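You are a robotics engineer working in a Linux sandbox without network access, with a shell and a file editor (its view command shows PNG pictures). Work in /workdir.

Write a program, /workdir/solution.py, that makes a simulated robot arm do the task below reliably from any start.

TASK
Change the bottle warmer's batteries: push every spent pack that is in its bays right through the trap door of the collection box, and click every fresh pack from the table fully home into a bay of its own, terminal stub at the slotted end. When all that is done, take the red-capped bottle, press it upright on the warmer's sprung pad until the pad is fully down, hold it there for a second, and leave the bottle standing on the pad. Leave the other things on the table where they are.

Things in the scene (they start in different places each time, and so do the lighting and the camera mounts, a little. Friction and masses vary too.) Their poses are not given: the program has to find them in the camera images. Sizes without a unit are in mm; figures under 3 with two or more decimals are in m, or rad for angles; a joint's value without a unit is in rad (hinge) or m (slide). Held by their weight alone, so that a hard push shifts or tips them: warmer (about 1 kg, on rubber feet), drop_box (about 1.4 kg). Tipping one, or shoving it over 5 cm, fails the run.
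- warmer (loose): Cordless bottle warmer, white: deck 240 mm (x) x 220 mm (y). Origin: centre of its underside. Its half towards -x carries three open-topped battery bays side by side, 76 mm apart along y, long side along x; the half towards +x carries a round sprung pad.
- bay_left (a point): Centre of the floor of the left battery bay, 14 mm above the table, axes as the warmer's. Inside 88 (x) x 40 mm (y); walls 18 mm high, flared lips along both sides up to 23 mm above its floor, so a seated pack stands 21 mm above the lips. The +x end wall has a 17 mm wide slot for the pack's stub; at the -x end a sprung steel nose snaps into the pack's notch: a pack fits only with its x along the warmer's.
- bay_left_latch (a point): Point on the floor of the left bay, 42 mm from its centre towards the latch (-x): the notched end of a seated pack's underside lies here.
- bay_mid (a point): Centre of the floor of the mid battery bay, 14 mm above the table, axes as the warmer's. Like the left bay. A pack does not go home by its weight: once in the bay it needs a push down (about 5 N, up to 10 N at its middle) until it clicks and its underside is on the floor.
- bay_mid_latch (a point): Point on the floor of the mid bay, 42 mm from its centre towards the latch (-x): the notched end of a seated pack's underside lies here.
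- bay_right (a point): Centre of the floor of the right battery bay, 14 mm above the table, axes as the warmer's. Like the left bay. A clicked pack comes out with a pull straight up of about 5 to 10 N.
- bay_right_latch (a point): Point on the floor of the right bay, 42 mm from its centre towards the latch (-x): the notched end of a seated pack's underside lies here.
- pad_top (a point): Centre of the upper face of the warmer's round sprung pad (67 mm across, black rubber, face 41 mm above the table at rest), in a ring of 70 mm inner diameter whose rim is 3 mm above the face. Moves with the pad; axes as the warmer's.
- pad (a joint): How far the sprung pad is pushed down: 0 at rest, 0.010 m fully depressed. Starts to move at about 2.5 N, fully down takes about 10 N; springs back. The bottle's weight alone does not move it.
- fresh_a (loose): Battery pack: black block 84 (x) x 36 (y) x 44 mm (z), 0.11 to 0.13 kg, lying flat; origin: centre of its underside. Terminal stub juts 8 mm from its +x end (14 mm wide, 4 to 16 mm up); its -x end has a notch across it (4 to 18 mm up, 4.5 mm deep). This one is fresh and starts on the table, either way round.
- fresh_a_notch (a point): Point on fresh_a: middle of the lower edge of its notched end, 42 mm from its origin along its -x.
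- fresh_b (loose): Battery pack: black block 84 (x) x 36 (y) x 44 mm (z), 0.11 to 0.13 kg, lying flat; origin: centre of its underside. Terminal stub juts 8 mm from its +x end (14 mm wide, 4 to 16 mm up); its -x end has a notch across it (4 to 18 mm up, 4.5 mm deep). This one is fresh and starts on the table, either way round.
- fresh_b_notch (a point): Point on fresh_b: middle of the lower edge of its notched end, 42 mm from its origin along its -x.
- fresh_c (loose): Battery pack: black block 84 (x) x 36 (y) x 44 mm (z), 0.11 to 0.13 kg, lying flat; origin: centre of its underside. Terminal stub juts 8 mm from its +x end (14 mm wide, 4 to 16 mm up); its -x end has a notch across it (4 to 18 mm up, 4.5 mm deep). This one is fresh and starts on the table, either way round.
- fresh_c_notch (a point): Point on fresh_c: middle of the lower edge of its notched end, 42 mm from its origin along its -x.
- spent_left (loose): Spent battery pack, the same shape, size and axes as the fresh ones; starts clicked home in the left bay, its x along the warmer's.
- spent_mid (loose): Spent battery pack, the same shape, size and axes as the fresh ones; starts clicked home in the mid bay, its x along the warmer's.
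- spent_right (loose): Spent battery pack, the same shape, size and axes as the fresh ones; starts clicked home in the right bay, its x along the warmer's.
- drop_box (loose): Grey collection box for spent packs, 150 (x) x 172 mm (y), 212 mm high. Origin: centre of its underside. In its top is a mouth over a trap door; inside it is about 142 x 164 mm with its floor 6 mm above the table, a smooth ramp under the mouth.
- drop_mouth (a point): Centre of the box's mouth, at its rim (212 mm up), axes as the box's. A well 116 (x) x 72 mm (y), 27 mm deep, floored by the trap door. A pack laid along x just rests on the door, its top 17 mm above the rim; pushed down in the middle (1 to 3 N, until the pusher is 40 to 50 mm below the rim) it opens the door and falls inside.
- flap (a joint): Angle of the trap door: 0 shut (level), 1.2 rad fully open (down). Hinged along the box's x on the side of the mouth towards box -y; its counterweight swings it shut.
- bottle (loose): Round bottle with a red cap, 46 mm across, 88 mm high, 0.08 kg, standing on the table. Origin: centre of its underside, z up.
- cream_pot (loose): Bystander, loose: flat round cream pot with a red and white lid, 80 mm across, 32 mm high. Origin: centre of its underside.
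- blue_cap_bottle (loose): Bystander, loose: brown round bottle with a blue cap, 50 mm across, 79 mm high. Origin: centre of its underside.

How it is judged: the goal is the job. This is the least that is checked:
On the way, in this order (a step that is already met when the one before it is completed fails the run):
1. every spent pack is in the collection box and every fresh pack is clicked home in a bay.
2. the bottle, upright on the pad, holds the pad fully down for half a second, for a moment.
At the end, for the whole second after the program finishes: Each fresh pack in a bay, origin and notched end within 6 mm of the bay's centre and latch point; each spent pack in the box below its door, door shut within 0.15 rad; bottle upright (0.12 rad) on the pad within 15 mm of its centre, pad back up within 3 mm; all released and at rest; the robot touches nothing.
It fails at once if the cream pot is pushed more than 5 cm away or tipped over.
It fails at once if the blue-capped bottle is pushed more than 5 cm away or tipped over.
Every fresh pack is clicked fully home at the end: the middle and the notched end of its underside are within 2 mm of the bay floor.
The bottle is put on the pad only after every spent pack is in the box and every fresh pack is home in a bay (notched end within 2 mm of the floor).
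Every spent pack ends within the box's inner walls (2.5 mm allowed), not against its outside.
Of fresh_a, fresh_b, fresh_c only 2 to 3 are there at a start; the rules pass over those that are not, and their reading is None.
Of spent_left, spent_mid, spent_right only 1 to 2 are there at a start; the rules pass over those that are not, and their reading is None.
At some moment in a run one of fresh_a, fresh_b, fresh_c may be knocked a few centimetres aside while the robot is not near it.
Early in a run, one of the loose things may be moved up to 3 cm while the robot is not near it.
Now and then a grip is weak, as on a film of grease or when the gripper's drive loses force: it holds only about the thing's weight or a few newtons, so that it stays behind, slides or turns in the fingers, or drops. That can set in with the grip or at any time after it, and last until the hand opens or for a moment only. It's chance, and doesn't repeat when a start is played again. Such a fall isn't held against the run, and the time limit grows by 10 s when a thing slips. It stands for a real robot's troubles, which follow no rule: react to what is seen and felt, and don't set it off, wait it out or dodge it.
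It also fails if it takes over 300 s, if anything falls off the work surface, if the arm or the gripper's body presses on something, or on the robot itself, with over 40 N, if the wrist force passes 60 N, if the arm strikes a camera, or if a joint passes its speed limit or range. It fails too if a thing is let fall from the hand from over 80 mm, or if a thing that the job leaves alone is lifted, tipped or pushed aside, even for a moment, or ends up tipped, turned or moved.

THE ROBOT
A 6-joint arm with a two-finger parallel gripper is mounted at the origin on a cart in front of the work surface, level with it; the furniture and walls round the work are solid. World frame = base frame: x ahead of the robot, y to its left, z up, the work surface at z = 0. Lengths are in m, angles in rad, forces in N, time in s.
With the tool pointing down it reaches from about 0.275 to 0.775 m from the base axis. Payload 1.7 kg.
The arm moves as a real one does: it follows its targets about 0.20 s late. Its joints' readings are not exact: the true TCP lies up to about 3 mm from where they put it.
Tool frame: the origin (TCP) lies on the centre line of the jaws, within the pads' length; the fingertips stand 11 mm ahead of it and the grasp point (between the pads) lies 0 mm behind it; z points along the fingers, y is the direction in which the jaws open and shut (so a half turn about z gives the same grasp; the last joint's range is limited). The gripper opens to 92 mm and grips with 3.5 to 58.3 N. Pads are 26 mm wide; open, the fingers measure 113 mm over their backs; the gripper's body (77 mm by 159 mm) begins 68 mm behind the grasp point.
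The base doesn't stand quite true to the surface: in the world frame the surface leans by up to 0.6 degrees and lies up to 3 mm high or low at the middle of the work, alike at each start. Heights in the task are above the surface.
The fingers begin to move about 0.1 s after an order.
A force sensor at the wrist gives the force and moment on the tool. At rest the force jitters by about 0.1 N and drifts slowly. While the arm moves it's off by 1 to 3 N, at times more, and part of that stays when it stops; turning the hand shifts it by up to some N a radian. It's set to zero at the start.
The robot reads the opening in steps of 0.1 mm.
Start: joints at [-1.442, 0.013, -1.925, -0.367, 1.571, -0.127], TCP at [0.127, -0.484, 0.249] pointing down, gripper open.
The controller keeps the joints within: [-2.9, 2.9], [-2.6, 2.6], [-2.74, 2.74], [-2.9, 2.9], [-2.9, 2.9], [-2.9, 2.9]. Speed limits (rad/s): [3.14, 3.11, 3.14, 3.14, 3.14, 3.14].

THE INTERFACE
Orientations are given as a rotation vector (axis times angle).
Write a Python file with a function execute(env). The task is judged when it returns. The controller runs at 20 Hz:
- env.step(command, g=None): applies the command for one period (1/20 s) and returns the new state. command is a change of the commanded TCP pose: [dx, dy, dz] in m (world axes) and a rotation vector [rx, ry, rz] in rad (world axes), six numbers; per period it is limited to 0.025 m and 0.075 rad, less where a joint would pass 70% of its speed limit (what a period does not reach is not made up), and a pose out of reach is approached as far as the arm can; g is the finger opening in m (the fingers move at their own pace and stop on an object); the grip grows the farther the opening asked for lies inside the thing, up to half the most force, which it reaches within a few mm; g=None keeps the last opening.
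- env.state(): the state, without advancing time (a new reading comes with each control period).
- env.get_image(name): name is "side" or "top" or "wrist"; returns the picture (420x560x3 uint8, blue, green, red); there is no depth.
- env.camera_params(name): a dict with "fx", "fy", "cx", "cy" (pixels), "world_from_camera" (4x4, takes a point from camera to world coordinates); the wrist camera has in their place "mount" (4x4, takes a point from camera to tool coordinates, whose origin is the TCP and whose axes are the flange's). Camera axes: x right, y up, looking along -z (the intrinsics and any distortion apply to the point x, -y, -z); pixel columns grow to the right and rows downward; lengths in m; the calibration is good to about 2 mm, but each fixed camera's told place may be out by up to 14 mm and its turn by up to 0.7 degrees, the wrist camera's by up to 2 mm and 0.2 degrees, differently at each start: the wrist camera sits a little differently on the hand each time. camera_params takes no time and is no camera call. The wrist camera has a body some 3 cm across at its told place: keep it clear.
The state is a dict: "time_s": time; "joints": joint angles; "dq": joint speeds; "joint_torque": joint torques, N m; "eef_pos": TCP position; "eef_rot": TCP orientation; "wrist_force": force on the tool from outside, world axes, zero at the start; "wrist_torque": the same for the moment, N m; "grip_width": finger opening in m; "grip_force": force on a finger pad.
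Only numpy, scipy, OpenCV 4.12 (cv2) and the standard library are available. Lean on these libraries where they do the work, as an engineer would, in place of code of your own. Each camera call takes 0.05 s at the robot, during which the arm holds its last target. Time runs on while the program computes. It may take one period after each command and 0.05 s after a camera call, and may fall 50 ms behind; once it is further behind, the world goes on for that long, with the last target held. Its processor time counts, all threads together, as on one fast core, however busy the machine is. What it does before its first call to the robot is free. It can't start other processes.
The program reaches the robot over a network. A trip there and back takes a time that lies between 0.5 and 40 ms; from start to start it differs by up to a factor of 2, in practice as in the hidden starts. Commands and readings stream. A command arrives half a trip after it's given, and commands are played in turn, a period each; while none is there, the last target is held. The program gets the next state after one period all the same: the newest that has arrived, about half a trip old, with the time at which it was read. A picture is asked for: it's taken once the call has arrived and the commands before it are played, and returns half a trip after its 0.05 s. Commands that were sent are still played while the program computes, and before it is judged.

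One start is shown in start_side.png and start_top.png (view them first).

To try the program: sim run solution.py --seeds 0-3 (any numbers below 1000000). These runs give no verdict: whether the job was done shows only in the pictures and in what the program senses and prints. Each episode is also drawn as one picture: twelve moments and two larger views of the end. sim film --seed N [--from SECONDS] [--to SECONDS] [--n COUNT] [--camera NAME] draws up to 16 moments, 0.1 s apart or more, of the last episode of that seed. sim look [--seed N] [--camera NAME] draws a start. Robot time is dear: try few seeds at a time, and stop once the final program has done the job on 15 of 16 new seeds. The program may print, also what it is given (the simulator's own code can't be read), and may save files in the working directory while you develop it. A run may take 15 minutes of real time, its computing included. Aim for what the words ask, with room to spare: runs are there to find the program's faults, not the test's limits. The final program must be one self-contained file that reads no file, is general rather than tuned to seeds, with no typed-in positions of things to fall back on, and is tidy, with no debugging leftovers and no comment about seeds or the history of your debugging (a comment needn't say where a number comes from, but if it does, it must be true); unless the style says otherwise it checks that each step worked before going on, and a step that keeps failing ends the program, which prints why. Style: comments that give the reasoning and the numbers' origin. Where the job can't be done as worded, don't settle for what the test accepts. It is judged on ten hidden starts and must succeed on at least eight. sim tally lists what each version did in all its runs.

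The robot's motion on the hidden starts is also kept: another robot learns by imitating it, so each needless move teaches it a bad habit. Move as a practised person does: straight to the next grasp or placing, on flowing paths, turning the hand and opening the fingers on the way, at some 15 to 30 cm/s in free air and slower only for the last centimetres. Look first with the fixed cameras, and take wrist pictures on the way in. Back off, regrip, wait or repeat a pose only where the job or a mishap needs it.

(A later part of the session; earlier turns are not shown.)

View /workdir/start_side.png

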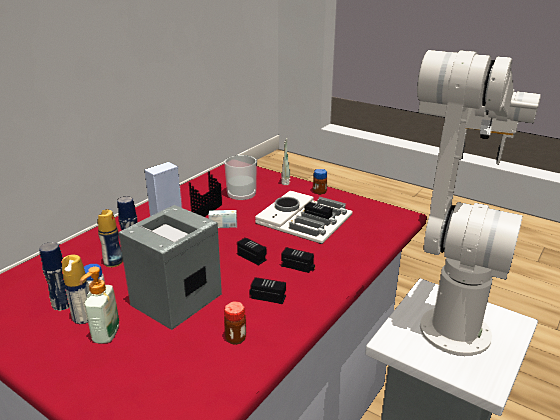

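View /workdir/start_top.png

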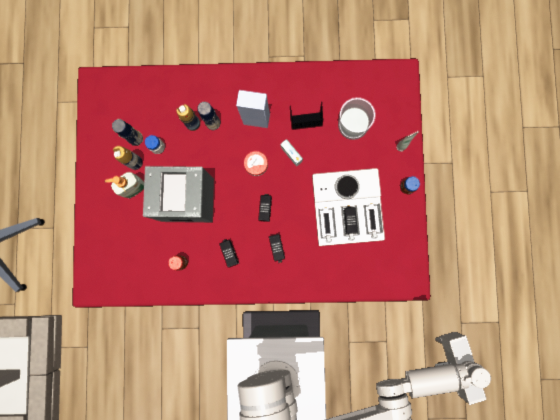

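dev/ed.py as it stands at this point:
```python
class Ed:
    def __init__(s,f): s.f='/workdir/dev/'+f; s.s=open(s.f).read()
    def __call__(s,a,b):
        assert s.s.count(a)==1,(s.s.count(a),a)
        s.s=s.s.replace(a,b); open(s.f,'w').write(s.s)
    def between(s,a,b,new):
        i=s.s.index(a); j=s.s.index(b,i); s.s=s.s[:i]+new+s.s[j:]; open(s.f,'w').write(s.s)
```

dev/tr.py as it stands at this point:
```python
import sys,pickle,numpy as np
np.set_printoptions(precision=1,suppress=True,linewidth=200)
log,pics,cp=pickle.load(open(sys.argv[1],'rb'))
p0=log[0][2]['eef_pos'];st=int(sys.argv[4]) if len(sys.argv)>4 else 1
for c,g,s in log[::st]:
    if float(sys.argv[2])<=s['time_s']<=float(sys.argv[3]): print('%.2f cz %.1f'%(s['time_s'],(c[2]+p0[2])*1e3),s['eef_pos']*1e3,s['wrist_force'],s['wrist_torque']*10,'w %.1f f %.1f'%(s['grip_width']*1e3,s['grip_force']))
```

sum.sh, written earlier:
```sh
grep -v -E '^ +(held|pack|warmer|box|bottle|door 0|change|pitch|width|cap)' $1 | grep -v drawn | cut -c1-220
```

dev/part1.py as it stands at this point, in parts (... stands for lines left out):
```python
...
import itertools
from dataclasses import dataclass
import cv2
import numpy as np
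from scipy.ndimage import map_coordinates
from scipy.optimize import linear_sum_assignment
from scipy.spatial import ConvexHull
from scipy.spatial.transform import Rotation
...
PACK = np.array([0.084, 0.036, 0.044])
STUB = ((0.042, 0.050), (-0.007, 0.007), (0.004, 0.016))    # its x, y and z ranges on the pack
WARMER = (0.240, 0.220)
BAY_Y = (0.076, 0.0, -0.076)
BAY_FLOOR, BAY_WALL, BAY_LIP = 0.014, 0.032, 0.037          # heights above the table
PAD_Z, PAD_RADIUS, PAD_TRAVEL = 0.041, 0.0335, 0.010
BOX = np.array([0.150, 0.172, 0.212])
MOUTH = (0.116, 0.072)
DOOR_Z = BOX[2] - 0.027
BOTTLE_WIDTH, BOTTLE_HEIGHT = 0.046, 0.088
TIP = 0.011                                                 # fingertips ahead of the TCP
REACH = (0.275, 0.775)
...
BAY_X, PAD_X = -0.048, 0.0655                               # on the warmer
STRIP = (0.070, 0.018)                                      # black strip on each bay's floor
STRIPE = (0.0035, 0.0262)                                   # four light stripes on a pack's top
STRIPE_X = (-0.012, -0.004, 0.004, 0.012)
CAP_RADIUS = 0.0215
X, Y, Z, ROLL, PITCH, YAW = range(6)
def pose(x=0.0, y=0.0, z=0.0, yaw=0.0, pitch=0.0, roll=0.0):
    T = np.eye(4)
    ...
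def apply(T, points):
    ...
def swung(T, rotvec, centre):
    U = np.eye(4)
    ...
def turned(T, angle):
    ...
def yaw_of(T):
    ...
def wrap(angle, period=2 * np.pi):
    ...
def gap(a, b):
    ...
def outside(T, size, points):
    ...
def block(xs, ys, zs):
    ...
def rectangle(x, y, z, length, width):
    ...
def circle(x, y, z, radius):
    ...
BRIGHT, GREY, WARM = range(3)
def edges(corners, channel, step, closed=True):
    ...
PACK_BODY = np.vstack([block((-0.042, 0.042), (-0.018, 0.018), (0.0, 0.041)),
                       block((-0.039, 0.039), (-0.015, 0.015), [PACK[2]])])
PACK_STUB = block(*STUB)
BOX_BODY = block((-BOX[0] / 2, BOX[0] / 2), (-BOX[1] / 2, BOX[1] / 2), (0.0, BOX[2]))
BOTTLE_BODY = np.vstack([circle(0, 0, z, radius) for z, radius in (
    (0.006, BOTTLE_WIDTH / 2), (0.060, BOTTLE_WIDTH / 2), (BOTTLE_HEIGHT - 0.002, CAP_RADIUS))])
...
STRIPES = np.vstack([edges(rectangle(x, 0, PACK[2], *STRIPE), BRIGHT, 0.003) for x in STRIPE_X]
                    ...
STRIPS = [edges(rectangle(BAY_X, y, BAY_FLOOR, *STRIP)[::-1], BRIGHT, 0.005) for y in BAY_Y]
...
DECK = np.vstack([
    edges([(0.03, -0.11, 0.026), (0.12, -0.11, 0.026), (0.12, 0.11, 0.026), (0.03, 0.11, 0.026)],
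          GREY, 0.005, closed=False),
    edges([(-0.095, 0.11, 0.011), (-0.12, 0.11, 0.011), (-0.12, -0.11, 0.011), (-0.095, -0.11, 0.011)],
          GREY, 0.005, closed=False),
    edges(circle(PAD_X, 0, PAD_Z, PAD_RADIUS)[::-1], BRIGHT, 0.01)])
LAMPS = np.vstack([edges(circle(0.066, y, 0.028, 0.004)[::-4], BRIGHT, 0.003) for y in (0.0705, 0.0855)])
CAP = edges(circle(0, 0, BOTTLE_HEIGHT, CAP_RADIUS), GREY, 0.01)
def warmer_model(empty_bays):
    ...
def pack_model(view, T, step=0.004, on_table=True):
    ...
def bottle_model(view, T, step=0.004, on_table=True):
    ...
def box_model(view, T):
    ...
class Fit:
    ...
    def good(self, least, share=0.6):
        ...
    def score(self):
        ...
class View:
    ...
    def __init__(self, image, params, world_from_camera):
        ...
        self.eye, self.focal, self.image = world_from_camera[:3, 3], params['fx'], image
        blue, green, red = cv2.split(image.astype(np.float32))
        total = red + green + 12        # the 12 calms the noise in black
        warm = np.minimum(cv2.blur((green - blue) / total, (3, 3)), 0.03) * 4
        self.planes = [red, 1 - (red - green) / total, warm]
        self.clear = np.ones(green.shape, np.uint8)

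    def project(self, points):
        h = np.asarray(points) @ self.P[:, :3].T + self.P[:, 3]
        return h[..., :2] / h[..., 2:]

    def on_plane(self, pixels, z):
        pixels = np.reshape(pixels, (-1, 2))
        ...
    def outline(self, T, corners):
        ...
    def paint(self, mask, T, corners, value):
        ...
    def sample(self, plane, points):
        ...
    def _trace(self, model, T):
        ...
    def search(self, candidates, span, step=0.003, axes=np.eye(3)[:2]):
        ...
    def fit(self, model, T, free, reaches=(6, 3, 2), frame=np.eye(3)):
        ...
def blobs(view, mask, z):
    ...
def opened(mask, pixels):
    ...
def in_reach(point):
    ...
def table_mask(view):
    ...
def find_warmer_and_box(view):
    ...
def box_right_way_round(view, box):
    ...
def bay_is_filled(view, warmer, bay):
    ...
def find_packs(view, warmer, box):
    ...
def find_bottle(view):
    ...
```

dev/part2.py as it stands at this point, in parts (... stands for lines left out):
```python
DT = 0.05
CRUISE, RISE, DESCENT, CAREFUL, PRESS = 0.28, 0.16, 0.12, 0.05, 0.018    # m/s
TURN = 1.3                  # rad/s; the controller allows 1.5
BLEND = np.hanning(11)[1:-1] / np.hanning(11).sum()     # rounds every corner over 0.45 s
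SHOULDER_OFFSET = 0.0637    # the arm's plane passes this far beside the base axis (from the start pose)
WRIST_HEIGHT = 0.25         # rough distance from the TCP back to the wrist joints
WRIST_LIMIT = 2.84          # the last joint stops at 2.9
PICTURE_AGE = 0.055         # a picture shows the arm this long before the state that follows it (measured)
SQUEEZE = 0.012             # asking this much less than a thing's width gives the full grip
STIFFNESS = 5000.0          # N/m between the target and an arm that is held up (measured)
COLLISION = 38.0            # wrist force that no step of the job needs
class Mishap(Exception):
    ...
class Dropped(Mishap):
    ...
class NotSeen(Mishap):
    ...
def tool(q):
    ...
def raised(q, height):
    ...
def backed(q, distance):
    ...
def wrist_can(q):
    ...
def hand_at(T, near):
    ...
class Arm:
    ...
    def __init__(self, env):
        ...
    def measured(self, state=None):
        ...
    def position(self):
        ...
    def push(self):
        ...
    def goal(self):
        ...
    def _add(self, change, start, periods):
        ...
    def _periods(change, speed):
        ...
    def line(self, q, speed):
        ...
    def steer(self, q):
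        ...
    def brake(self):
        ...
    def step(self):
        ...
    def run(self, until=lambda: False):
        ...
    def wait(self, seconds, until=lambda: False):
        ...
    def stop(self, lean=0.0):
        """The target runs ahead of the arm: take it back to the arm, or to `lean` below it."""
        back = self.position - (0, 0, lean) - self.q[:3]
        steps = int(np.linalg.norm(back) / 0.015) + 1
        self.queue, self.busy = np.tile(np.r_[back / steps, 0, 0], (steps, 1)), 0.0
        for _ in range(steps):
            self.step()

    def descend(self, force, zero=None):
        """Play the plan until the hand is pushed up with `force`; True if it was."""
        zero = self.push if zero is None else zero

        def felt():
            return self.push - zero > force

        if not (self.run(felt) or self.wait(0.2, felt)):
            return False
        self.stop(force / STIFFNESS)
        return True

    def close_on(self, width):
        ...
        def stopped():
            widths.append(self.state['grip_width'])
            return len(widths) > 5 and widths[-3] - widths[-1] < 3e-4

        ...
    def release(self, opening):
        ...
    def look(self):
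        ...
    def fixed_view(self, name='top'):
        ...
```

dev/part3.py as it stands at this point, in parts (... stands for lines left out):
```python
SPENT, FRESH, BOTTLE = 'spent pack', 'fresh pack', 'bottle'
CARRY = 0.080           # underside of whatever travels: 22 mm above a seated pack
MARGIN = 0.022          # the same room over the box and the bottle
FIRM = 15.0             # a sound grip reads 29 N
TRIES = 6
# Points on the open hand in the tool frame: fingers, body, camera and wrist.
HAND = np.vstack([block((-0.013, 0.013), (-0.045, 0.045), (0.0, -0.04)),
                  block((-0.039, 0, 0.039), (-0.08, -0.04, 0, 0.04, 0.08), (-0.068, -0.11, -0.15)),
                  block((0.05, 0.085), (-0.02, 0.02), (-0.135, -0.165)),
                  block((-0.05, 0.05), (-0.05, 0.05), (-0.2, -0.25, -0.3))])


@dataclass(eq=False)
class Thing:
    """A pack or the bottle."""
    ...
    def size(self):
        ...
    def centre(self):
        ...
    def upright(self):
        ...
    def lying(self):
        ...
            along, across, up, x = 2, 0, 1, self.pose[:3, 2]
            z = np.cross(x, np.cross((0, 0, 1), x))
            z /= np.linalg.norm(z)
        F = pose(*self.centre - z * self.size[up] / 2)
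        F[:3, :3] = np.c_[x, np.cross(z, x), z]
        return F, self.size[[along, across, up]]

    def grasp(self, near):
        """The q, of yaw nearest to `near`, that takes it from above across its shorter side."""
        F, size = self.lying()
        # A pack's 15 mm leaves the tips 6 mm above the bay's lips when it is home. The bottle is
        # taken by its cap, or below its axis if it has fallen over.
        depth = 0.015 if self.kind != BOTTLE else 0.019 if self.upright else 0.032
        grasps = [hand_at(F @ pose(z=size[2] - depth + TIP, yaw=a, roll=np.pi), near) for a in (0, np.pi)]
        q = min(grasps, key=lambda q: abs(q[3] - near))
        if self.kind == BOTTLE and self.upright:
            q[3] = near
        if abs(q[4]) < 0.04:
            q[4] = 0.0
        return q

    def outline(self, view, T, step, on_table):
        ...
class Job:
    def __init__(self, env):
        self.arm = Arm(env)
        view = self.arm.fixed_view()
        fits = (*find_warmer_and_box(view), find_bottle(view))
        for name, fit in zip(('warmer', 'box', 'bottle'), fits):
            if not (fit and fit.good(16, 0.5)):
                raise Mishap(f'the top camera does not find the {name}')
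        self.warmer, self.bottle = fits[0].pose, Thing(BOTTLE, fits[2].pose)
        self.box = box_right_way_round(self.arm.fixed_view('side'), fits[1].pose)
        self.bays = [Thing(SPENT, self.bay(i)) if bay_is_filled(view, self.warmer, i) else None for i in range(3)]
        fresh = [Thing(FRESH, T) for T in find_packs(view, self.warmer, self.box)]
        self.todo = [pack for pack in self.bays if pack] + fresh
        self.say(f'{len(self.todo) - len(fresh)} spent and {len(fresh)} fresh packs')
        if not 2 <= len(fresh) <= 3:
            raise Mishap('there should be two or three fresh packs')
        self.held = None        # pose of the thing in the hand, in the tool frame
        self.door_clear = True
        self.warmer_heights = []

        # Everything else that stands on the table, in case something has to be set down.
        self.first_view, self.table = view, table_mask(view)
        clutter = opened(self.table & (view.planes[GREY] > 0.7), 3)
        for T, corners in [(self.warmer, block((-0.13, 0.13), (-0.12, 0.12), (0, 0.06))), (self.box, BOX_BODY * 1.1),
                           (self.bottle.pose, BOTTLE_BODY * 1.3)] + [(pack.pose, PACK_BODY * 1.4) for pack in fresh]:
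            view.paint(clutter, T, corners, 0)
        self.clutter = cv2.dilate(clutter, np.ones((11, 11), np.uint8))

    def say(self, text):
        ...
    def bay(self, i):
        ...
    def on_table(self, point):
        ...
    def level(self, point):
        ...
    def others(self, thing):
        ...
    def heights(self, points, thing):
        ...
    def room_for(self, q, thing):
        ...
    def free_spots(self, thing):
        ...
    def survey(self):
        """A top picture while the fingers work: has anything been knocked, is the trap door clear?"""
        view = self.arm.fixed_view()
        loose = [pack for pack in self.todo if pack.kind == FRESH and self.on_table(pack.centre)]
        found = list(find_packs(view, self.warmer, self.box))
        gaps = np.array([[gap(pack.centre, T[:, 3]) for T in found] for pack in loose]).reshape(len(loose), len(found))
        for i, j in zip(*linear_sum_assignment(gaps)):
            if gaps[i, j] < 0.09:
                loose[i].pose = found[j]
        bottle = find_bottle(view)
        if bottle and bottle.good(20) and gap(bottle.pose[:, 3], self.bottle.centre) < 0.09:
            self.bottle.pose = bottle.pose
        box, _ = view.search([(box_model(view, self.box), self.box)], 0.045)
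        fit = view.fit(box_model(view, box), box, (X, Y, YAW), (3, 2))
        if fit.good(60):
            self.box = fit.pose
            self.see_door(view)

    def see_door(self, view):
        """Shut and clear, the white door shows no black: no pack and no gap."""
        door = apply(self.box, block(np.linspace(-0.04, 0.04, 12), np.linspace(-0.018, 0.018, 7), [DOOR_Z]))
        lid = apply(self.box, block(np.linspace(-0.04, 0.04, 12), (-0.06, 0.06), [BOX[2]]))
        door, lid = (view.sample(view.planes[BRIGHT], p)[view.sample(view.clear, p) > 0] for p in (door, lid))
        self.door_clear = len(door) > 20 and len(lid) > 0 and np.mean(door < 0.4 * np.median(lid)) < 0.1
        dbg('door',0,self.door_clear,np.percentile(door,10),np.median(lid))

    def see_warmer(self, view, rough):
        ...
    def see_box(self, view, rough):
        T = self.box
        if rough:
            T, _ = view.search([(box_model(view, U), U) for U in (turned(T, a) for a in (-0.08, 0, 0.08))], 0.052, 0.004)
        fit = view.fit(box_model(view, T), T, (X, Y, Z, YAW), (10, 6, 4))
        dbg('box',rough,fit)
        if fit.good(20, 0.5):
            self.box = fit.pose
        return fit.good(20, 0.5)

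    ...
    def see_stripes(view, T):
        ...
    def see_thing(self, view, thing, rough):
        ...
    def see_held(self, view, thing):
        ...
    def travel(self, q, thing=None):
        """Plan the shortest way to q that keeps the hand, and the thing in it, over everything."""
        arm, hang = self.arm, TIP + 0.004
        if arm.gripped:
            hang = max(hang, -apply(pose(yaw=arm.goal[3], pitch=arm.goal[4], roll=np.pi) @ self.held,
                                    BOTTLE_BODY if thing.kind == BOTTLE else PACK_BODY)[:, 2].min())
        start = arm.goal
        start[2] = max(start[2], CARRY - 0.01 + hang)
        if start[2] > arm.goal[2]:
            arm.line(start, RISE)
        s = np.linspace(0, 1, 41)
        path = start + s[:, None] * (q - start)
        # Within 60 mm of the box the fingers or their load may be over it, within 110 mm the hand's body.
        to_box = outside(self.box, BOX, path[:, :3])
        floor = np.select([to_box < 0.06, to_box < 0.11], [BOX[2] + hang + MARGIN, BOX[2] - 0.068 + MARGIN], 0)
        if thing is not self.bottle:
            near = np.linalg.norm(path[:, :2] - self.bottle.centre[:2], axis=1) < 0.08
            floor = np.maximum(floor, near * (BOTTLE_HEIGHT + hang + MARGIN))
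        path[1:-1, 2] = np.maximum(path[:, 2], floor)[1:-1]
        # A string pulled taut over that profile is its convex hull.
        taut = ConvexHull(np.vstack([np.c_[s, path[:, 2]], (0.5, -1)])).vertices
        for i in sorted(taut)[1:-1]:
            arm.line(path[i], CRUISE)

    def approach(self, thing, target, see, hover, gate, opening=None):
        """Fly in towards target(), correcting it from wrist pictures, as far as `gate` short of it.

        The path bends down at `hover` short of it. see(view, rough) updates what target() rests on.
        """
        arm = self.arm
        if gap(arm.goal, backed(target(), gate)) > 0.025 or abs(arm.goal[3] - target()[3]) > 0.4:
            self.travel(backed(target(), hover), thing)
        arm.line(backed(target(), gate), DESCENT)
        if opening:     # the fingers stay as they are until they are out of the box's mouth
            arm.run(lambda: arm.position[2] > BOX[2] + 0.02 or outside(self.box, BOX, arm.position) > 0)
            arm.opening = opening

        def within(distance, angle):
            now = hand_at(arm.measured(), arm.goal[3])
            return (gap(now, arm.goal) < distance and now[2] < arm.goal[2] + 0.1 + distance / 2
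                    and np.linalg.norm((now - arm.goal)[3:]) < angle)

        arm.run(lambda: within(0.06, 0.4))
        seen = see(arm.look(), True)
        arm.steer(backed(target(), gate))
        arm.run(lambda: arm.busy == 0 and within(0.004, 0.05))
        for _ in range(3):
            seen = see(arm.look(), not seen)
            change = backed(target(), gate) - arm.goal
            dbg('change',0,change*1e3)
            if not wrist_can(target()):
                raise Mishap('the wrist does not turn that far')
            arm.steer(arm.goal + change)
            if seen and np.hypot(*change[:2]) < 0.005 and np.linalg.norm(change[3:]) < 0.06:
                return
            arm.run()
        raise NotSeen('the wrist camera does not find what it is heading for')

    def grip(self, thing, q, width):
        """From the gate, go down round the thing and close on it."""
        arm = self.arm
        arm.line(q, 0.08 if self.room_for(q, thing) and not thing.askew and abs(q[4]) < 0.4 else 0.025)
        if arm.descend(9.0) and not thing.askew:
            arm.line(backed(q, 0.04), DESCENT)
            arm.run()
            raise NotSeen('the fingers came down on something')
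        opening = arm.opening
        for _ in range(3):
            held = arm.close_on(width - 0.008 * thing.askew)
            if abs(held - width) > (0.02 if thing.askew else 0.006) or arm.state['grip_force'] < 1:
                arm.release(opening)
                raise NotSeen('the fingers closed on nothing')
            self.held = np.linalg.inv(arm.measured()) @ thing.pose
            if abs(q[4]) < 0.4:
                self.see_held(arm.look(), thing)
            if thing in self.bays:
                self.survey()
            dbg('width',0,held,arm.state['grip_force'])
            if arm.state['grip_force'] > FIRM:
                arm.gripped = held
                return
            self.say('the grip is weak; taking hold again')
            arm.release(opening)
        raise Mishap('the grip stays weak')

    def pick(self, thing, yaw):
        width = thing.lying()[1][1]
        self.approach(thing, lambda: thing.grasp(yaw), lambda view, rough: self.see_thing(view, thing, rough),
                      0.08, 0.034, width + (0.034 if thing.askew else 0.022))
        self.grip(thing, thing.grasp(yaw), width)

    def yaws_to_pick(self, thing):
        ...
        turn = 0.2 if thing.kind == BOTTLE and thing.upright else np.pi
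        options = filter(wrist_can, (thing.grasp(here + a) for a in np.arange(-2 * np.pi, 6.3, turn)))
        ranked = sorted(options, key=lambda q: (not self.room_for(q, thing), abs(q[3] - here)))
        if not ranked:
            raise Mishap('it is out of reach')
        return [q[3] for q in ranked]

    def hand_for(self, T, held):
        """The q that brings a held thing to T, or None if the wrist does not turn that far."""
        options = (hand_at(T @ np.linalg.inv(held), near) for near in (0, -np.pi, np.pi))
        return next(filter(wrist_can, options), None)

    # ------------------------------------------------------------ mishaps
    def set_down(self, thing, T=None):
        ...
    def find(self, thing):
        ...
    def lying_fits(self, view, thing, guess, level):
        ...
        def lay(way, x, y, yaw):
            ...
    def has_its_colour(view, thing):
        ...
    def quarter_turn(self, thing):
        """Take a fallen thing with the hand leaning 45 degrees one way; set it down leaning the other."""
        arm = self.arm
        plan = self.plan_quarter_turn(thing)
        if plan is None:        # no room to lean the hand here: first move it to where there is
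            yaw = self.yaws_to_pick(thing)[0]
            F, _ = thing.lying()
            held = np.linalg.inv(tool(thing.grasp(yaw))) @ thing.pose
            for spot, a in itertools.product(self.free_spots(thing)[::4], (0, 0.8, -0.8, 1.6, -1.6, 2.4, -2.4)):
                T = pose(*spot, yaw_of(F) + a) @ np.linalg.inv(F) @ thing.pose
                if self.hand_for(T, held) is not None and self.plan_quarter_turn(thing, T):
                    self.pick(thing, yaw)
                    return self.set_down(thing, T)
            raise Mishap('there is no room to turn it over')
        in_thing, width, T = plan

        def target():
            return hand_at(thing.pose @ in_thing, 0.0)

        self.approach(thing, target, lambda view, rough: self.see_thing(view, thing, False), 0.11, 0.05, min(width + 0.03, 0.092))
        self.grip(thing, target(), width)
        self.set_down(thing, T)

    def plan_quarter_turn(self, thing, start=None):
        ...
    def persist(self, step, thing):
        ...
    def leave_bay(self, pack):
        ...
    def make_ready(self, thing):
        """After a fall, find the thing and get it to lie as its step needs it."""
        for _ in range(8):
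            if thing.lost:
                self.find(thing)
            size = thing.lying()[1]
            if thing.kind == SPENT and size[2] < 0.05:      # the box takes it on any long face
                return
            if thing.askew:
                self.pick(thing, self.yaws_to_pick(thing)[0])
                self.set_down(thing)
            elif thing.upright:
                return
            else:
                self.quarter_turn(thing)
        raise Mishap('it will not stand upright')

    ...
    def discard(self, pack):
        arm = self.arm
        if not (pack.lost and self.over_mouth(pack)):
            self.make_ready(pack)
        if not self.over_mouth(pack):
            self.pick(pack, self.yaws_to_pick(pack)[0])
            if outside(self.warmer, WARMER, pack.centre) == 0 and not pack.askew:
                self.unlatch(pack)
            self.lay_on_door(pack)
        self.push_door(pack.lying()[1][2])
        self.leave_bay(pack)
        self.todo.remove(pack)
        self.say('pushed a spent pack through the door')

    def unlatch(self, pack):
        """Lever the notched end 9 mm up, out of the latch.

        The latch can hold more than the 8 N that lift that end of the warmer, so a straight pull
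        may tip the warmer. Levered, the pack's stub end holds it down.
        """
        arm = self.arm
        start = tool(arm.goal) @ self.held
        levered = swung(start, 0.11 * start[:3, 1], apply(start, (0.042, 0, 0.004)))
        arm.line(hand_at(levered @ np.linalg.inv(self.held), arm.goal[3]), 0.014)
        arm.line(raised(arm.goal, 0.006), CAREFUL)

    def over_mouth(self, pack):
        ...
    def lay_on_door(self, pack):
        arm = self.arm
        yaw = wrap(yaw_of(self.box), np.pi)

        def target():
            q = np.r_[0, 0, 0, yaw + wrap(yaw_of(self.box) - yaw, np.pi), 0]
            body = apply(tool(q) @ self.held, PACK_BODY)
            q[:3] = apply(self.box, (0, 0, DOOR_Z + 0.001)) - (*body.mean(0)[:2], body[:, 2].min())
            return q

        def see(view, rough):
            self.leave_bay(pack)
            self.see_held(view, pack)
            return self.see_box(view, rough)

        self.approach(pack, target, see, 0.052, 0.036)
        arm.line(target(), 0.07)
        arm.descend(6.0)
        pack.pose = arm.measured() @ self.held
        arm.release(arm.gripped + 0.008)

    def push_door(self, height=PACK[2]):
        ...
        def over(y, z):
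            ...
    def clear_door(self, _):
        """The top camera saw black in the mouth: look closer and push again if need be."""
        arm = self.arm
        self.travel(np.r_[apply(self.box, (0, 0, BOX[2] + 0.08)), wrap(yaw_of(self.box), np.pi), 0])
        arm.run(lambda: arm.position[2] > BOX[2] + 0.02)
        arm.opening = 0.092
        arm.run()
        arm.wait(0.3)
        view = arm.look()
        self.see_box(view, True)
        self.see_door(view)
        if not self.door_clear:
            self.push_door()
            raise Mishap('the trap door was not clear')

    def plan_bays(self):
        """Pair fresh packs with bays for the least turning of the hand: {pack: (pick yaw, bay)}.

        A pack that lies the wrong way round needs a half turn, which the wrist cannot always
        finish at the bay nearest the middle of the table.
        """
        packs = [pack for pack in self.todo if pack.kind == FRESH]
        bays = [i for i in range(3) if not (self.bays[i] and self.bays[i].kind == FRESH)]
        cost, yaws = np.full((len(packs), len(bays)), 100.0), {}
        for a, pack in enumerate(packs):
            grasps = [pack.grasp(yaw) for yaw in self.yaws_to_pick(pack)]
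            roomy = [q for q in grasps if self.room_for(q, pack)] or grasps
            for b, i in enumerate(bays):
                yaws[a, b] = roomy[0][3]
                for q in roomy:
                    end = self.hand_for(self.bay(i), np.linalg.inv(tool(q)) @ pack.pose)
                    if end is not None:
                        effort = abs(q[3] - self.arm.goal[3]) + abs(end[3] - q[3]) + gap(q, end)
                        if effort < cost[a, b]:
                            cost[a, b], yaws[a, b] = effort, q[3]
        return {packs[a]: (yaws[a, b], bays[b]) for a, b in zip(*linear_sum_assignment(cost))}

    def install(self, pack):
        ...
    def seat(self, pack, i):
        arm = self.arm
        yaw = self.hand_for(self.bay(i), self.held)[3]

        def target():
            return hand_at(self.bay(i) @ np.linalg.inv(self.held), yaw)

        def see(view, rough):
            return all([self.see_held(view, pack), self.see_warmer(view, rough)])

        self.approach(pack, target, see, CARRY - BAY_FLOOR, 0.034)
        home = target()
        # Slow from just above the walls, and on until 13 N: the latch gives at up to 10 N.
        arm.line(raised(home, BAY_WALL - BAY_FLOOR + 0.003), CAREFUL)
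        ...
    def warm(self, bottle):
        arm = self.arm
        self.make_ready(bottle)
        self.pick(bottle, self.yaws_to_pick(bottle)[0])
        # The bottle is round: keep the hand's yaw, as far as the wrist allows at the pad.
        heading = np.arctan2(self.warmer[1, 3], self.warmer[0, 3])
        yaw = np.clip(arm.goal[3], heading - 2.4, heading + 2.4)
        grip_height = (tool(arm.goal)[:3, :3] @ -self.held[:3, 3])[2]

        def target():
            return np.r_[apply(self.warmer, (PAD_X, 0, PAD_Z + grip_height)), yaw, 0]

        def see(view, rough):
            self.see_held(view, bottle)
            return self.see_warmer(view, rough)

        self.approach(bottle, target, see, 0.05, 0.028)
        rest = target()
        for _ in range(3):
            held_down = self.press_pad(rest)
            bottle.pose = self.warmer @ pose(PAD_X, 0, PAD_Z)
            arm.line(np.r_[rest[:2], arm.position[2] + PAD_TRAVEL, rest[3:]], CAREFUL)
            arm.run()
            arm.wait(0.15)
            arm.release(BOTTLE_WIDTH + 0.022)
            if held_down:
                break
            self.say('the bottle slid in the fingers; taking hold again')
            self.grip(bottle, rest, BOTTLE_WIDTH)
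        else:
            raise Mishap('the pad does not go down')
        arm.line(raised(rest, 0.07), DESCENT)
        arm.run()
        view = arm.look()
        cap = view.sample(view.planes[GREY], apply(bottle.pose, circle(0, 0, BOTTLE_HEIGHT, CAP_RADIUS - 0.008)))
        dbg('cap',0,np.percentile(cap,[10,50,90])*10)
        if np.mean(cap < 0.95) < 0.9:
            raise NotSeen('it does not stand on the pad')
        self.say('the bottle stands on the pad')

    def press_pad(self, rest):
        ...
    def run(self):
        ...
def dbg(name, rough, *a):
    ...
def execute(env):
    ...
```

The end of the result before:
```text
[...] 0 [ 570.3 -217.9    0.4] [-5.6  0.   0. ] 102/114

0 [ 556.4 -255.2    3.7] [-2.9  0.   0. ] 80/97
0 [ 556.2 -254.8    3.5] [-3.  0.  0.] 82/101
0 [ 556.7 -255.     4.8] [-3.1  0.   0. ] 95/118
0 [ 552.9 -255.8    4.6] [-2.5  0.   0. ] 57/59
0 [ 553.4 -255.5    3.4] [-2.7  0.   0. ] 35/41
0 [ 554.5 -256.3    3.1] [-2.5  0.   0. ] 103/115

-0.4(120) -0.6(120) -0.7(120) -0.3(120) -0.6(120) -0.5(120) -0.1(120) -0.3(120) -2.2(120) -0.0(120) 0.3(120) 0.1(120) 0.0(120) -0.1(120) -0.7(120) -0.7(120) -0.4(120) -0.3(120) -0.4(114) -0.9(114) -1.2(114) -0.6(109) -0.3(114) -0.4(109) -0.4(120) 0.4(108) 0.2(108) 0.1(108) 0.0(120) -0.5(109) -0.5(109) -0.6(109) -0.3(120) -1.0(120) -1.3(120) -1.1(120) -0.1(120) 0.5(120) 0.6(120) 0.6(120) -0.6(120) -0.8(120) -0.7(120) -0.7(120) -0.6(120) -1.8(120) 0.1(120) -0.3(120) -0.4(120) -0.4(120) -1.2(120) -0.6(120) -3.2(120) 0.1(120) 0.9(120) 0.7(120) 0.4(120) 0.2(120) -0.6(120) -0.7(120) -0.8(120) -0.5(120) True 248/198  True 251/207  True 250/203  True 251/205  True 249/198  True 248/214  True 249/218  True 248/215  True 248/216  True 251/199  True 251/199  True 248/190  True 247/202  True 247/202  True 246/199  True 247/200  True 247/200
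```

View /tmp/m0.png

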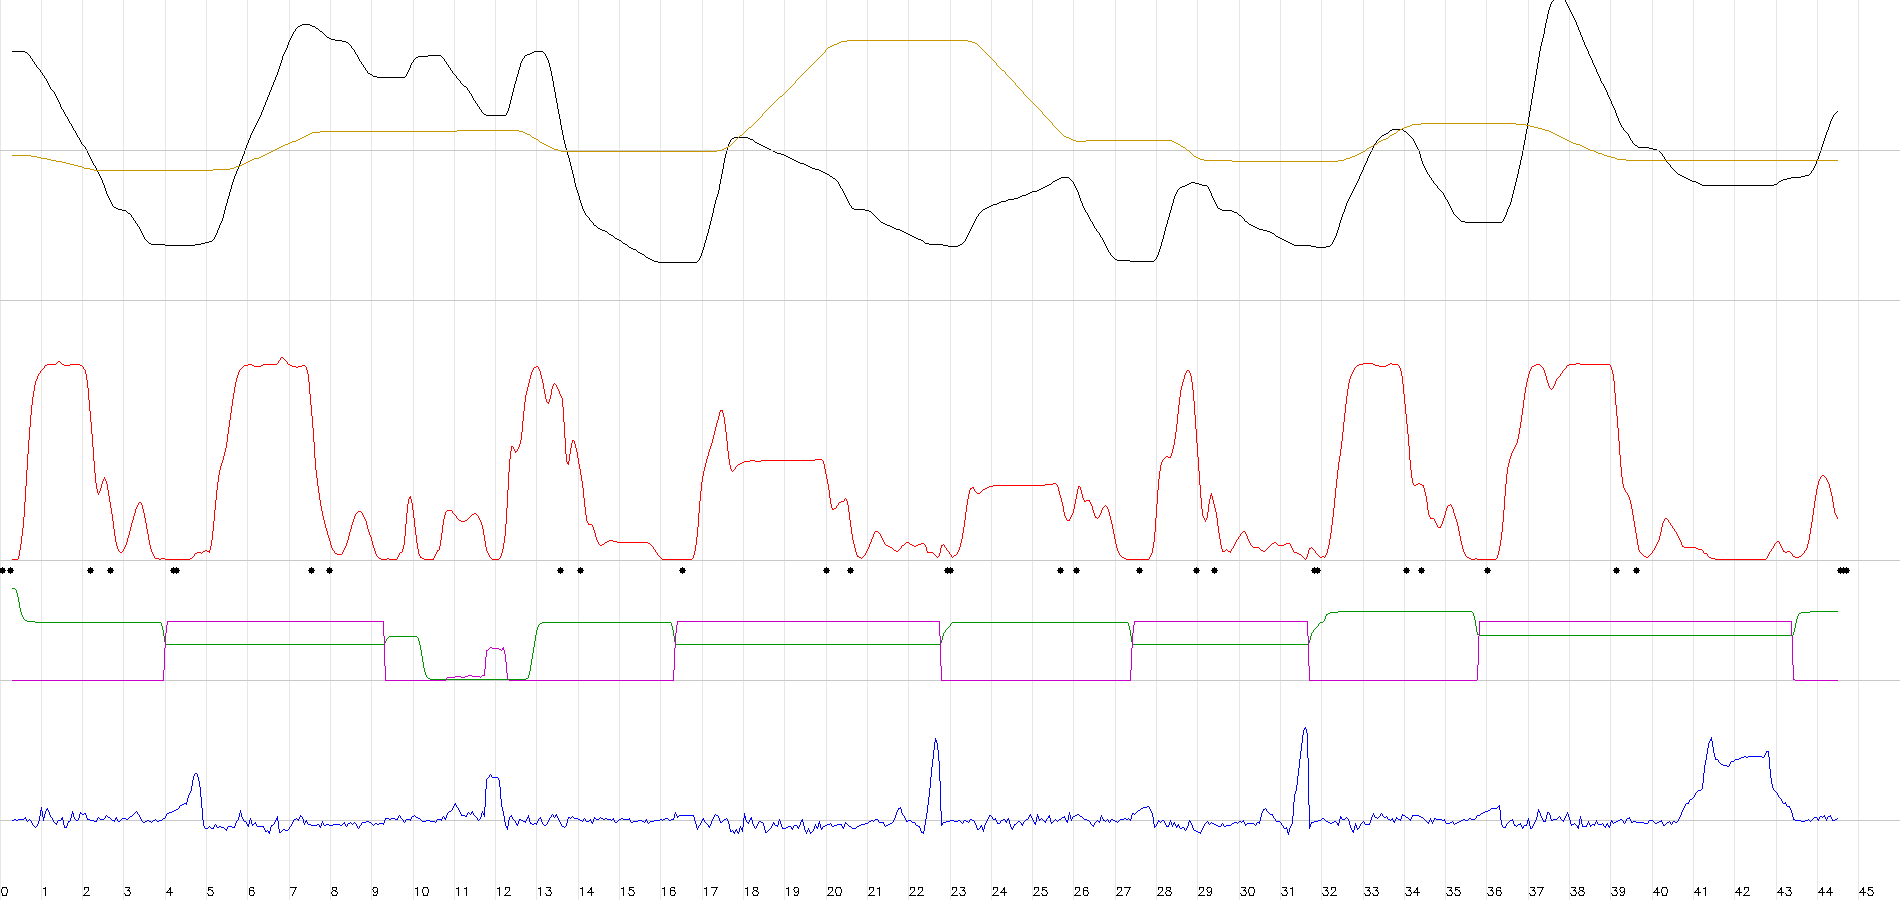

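```bash
cd /workdir/dev; python3 - <<'E'
from ed import Ed
r=Ed('part1.py')
r("    def project(self, points):",'''    def shift(self, offset):
        """Correct the camera's place."""
        self.P[:, 3] -= self.P[:, :3] @ offset
        self.eye = self.eye + offset

    def project(self, points):''')
r=Ed('part2.py')
r("""    def descend(self, force, zero=None):
        \"\"\"Play the plan until the hand is pushed up with `force`; True if it was.\"\"\"""","""    def descend(self, force, zero=None, lag=0.2):
        \"\"\"Play the plan, and `lag` longer, until the hand is pushed up with `force`; True if it was.\"\"\"""")
r("self.wait(0.2, felt)","self.wait(lag, felt)")
r("return len(widths) > 5 and widths[-3] - widths[-1] < 3e-4","moved = widths[0] - widths[-1] > 0.002 or len(widths) > 8\n            return moved and widths[-2] - widths[-1] < 3e-4")
r=Ed('part3.py')
r("block((0.05, 0.085), (-0.02, 0.02), (-0.135, -0.165))","block((0.05, 0.082), (-0.015, 0.015), (-0.135, -0.165))")
r("apply(start, (0.042, 0, 0.004))","apply(start, (0.052, 0, 0.004))")
r("notched end 9 mm up","notched end 10 mm up")
r("""    def grasp(self, near):
        \"\"\"The q, of yaw nearest to `near`, that takes it from above across its shorter side.\"\"\"""","""    def grasp(self, near, lean=0.0):
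        \"\"\"The q, of yaw nearest to `near`, that takes it from above across its shorter side.\"\"\"""")
r("""            q[4] = 0.0
        return q
""","""            q[4] = 0.0
        # Leaning dips a corner of the 26 mm wide pads; keep that corner at the same depth.
        return q + (0, 0, 0.013 * np.sin(abs(lean)) - TIP * (1 - np.cos(lean)), 0, lean)
""")
r("""        view = self.arm.fixed_view()
        loose = [""","""        view = self.arm.fixed_view()
        # The wrist camera has just measured the warmer, which shows how far the top camera errs.
        T, _ = view.search([(DECK, self.warmer)], 0.036)
        view.shift(self.warmer[:3, 3] - view.fit(DECK, T, (X, Y), (4, 4)).pose[:3, 3])
        loose = [""")
r("""            self.box = fit.pose
            self.see_door(view)
""","""            self.see_door(view, fit.pose)
            if not self.box_measured or gap(fit.pose[:, 3], self.box[:, 3]) > 0.015:
                self.box = fit.pose
""")
r("def see_door(self, view):","def see_door(self, view, box):")
r("door = apply(self.box,","door = apply(box,")
r("lid = apply(self.box,","lid = apply(box,")
r("        self.see_door(view)\n","        self.see_door(view, self.box)\n")
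r("""        if fit.good(20, 0.5):
            self.box = fit.pose
""","""        if fit.good(20, 0.5):
            self.box, self.box_measured = fit.pose, True
""")
r("        self.door_clear = True\n","        self.door_clear, self.box_measured = True, False\n")
r.between("        s = np.linspace(0, 1, 41)","        if thing is not self.bottle",'''        s = np.linspace(0, 1, 41)
        path = start + s[:, None] * (q - start)
        # Within 60 mm of the box the fingers or their load may be over it, within 110 mm the hand's
        # body. A path that only brushes a corner of the box bends round it.
        to_box = outside(self.box, BOX, path[:, :3])
        bend = int(to_box.argmin())
        if 0 < to_box[bend] < 0.1 and min(to_box[[0, -1]]) > max(0.06, to_box[bend] + 0.01):
            corner = min(apply(self.box, BOX_BODY), key=lambda point: gap(point, path[bend]))
            away = (path[bend] - np.r_[corner, 0, 0])[:2] * (0.115 / to_box[bend] - 1)
            path[:, :2] += np.outer(np.interp(s, (0, s[bend], 1), (0, 1, 0)), away)
            to_box = outside(self.box, BOX, path[:, :3])
        else:
            bend = 0
        floor = np.select([to_box < 0.06, to_box < 0.11], [BOX[2] + hang + MARGIN, BOX[2] - 0.068 + MARGIN], 0)
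''')
r("""        taut = ConvexHull(np.vstack([np.c_[s, path[:, 2]], (0.5, -1)])).vertices
        for i in sorted(taut)[1:-1]:
""","""        taut = sorted(ConvexHull(np.vstack([np.c_[s, path[:, 2]], (0.5, -1)])).vertices)[:-1]
        path[:, 2] = np.interp(s, s[taut], path[taut, 2])
        for i in sorted({*taut, bend})[1:]:
""")
r("""            self.travel(backed(target(), hover), thing)
        arm.line(backed(target(), gate), DESCENT)
""","""            self.travel(backed(target(), hover), thing)
            # This stretch lasts 0.6 s: time for the arm to catch up, and for the last picture.
            arm.line(backed(target(), gate), (hover - gate) / 0.6)
        else:
            arm.line(backed(target(), gate), DESCENT)
""")
r("arm.run(lambda: arm.busy == 0 and within(0.004, 0.05))","arm.run(lambda: arm.busy < 3 and within(0.008, 0.08))")
r("self.approach(pack, target, see, 0.052, 0.036)","self.approach(pack, target, see, 0.052, 0.031)")
r("if arm.descend(9.0) and not thing.askew:","if arm.descend(9.0, lag=0.05) and not thing.askew:")
r.between("    def pick(self, thing, yaw):","    def hand_for",'''    def roomy_grasp(self, thing, yaw, least_lean=0.0):
        """The grasp at this yaw, leaning back as little as keeps the camera and hand off the box."""
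        options = [(thing.grasp(yaw, -lean), lean) for lean in (0.0, 0.2, 0.38) if lean >= least_lean]
        return next((option for option in options if self.room_for(option[0], thing)), options[0])

    def pick(self, thing, yaw):
        width, lean = thing.lying()[1][1], 0.0

        def target():
            nonlocal lean
            q, lean = self.roomy_grasp(thing, yaw, lean)
            return q

        def see(view, rough):
            return self.see_thing(view, thing, rough)

        self.approach(thing, target, see, 0.08, 0.034, width + (0.034 if thing.askew else 0.022))
        self.grip(thing, target(), width)

    def grasps(self, thing):
        """The grasps that the wrist can make, nearest first; only those with room, if there are any."""
        here = self.arm.goal[3]
        turn = 0.4 if thing.kind == BOTTLE and thing.upright else np.pi
        yaws = [here + a for a in np.arange(-2 * np.pi, 6.3, turn) if wrist_can(thing.grasp(here + a))]
        options = list(filter(wrist_can, (self.roomy_grasp(thing, yaw)[0] for yaw in yaws)))
        if not options:
            raise Mishap('it is out of reach')
        roomy = [q for q in options if self.room_for(q, thing)] or options
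        return sorted(roomy, key=lambda q: abs(q[3] - here) + 3 * abs(q[4]))

''')
r.s=r.s.replace("self.yaws_to_pick(thing)[0]","self.grasps(thing)[0][3]").replace("self.yaws_to_pick(pack)[0]","self.grasps(pack)[0][3]").replace("self.yaws_to_pick(bottle)[0]","self.grasps(bottle)[0][3]")
r("""            grasps = [pack.grasp(yaw) for yaw in self.yaws_to_pick(pack)]
            roomy = [q for q in grasps if self.room_for(q, pack)] or grasps
""","""            grasps = self.grasps(pack)
""")
r("roomy[0][3]\n                for q in roomy:","grasps[0][3]\n                for q in grasps:")
r.between("        # The bottle is round: keep","        def see(view, rough):\n            self.see_held(view, bottle)",'''        # The bottle is round: the hand keeps its yaw, as far as the wrist allows at the pad.
        heading = np.arctan2(self.warmer[1, 3], self.warmer[0, 3])
        yaw, pitch = np.clip(arm.goal[3], heading - 2.4, heading + 2.4), arm.goal[4]
        foot = apply(tool((0, 0, 0, yaw, pitch)), self.held[:3, 3])

        def target():
            return np.r_[apply(self.warmer, (PAD_X, 0, PAD_Z)) - foot, yaw, pitch]

''')
r("            q = np.r_[0, 0, 0, yaw + wrap(yaw_of(self.box) - yaw, np.pi), 0]","            q = np.r_[0, 0, 0, yaw + wrap(yaw_of(self.box) - yaw, np.pi), 0]")
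E
cat > hook.py <<'E'


# fault injection: DROPS = [(index of the carry, metres travelled from the pickup)]
class _Hook:
    def __init__(s): s.n=-1; s.hold=False; s.left=0; s.todo=list(DROPS)
    def __call__(s,r,g):
        if not r.log: return g
        st=r.log[-1][2]
        if s.left:
            s.left-=1; return s.w
        h=st['grip_force']>10 and st['grip_width']>.03
        if h and not s.hold: s.n+=1; s.p=st['eef_pos']
        s.hold=h
        for d in s.todo:
            if h and d[0]==s.n and np.hypot(*(st['eef_pos']-s.p)[:2])>d[1]:
                s.todo.remove(d); s.left=4; s.w=st['grip_width']+.003; print('   INJECT',d,st['time_s'],st['eef_pos']); return s.w
        return g
HOOK=_Hook()
E
cat > mkh.sh <<'E'
cd /workdir/dev; (cat part1.py part2.py part3.py rec.py; echo "DROPS=$1"; cat hook.py) > ../${2:-try.py}
E
sh mkh.sh "[(0,0.25),(2,0.08)]"; cd ..; time sim run try.py --seeds 5,1 > log3.txt; sh dev/sum.sh log3.txt
```

```text
seed 5: ran (17.0 s, 1.11 s of it while the program computed)
  peaks (forces smoothed over 0.04 s; joint_speed as a share of its limit): {'wrist_N': 8.06, 'joint_speed': 0.22}
  printed:
      0.2 s  1 spent and 2 fresh packs
      3.9 s  the grip is weak; taking hold again
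      5.7 s  spent pack: it slipped out of the fingers
          in bay 1 [ 516.9 -287.3   15.9] [-5.3 -0.   0. ] 103/103
          in bay 0 [ 516.9 -287.5   15.6] [-5.4 -0.   0. ] 120/120
       INJECT (2, 0.08) 9.8417 [ 0.5 -0.2  0.1]
     10.3 s  spent pack: it slipped out of the fingers
          find 0 [ 524.2 -230.7   39.8] [-107.5    0.    90. ] 93/161 [ 477.9 -223.8   29.2] [75.8  0.  90. ] 93/166 [ 480.2 -219.5   37.1] [-104.8    0.   -90. ] 86/160
     11.8 s  spent pack: the fallen spent pack is not in sight
          find 0 [ 477.5 -223.9   28.3] [76.5  0.  90. ] 97/167 [ 521.5 -231.5   35.5] [-103.3    0.    90. ] 89/160 [ 520.5 -230.2   35.1] [ 78.2   0.  -90. ] 92/168
     12.9 s  spent pack: the fallen spent pack is not in sight
          find 0 [ 500.  -220.5   23. ] [-102.7    0.     0. ] 157/280 [ 478.7 -222.5   31.4] [75.7  0.  90. ] 99/167 [ 481.4 -218.8   37.7] [-105.4   -0.   -90. ] 88/160
     14.0 s  spent pack: the fallen spent pack is not in sight
          find 0 [ 479.8 -221.9   31.6] [73.5 -0.  90. ] 98/167 [ 501.6 -219.8   25.7] [-102.    0.    0.] 152/280 [ 522.1 -232.9   34.8] [-105.5    0.    90. ] 89/161
     15.2 s  spent pack: the fallen spent pack is not in sight
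    Stopped: the spent pack failed 6 times
    /workdir/data/r_20962066.pkl
seed 1: ran (15.32 s, 1.62 s of it while the program computed)
  peaks (forces smoothed over 0.04 s; joint_speed as a share of its limit): {'wrist_N': 18.23, 'joint_speed': 0.33}
  printed:
      0.2 s  1 spent and 2 fresh packs
       INJECT (0, 0.25) 6.9583 [0.6 0.1 0.3]
      7.4 s  spent pack: it slipped out of the fingers
          find 0
      8.8 s  spent pack: the fallen spent pack is not in sight
          find 0
      9.9 s  spent pack: the fallen spent pack is not in sight
          find 0
     11.0 s  spent pack: the fallen spent pack is not in sight
          find 0
     12.3 s  spent pack: the fallen spent pack is not in sight
          find 0
     13.5 s  spent pack: the fallen spent pack is not in sight
    Stopped: the spent pack failed 6 times
    /workdir/data/r_20946516.pkl
2 run

real	0m48.687s
user	0m0.039s
sys	0m0.004s
```

```bash
cd /workdir/dev; python3 tr.py ../data/r_20962066.pkl 3.6 5.9 3; python3 - <<'E'
import pickle,cv2,numpy as np
o=[]
for f in ('20962066','20946516'):
    log,pics,cp=pickle.load(open(f'../data/r_{f}.pkl','rb'))
    o.append(np.hstack([pics[i][3] for i in (-3,-2,-1)]))
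cv2.imwrite('/tmp/m0.png',np.vstack(o))
E
```

View /tmp/m0.png

```text
3.73 cz 53.8 [ 516.6 -289.3   55.1] [-1.4 -4.2  0.6] [-9.   3.   0.3] w 35.9 f 21.0
4.03 cz 53.8 [ 516.7 -289.3   54.7] [-0.1 -1.3  0.8] [-1.8  0.1  0.3] w 36.0 f 6.5
4.18 cz 53.8 [ 516.4 -289.1   54.3] [-0.2 -0.6  0.1] [-0.3  0.3  0.3] w 54.1 f 0.0
4.33 cz 53.8 [ 516.4 -289.    54.2] [-0.6 -0.5 -0.1] [-0.3  0.1  0.3] w 47.0 f 0.0
4.64 cz 53.9 [ 516.3 -289.    54.2] [-0.3 -1.1  0.3] [-1.6  0.1  0.3] w 36.0 f 5.6
4.79 cz 54.2 [ 516.3 -289.    54.2] [-0.1 -1.3  0.3] [-1.6  0.   0.3] w 36.0 f 4.4
4.94 cz 55.5 [ 515.3 -288.3   53. ] [-0.9 -0.4  0.1] [-1.4  0.1  0.3] w 36.0 f 4.4
5.09 cz 57.2 [ 516.1 -288.3   53.5] [-0.6  0.5 -0.4] [-0.1  0.3  0.2] w 36.0 f 4.4
5.24 cz 59.8 [ 517.7 -288.6   55.2] [-0.8 -0.7 -0.2] [-0.   0.1  0.2] w 36.0 f 4.4
5.39 cz 68.5 [ 518.9 -288.7   57.3] [ 0.1 -0.2 -1.3] [-0.8 -0.4  0.2] w 36.0 f 4.4
5.54 cz 87.8 [ 518.9 -288.3   61. ] [ 0.3 -0.6 -1.5] [-1.1 -0.8  0.3] w 36.0 f 4.4
5.69 cz 109.7 [ 519.  -287.9   75.4] [-0.5 -1.4 -0.5] [-0.5 -0.8  0.2] w 30.0 f 0.0
5.84 cz 121.0 [ 520.7 -283.6   96.4] [-0.5 -1.   2.1] [-0.7 -0.7  0.4] w 26.4 f 0.0
```

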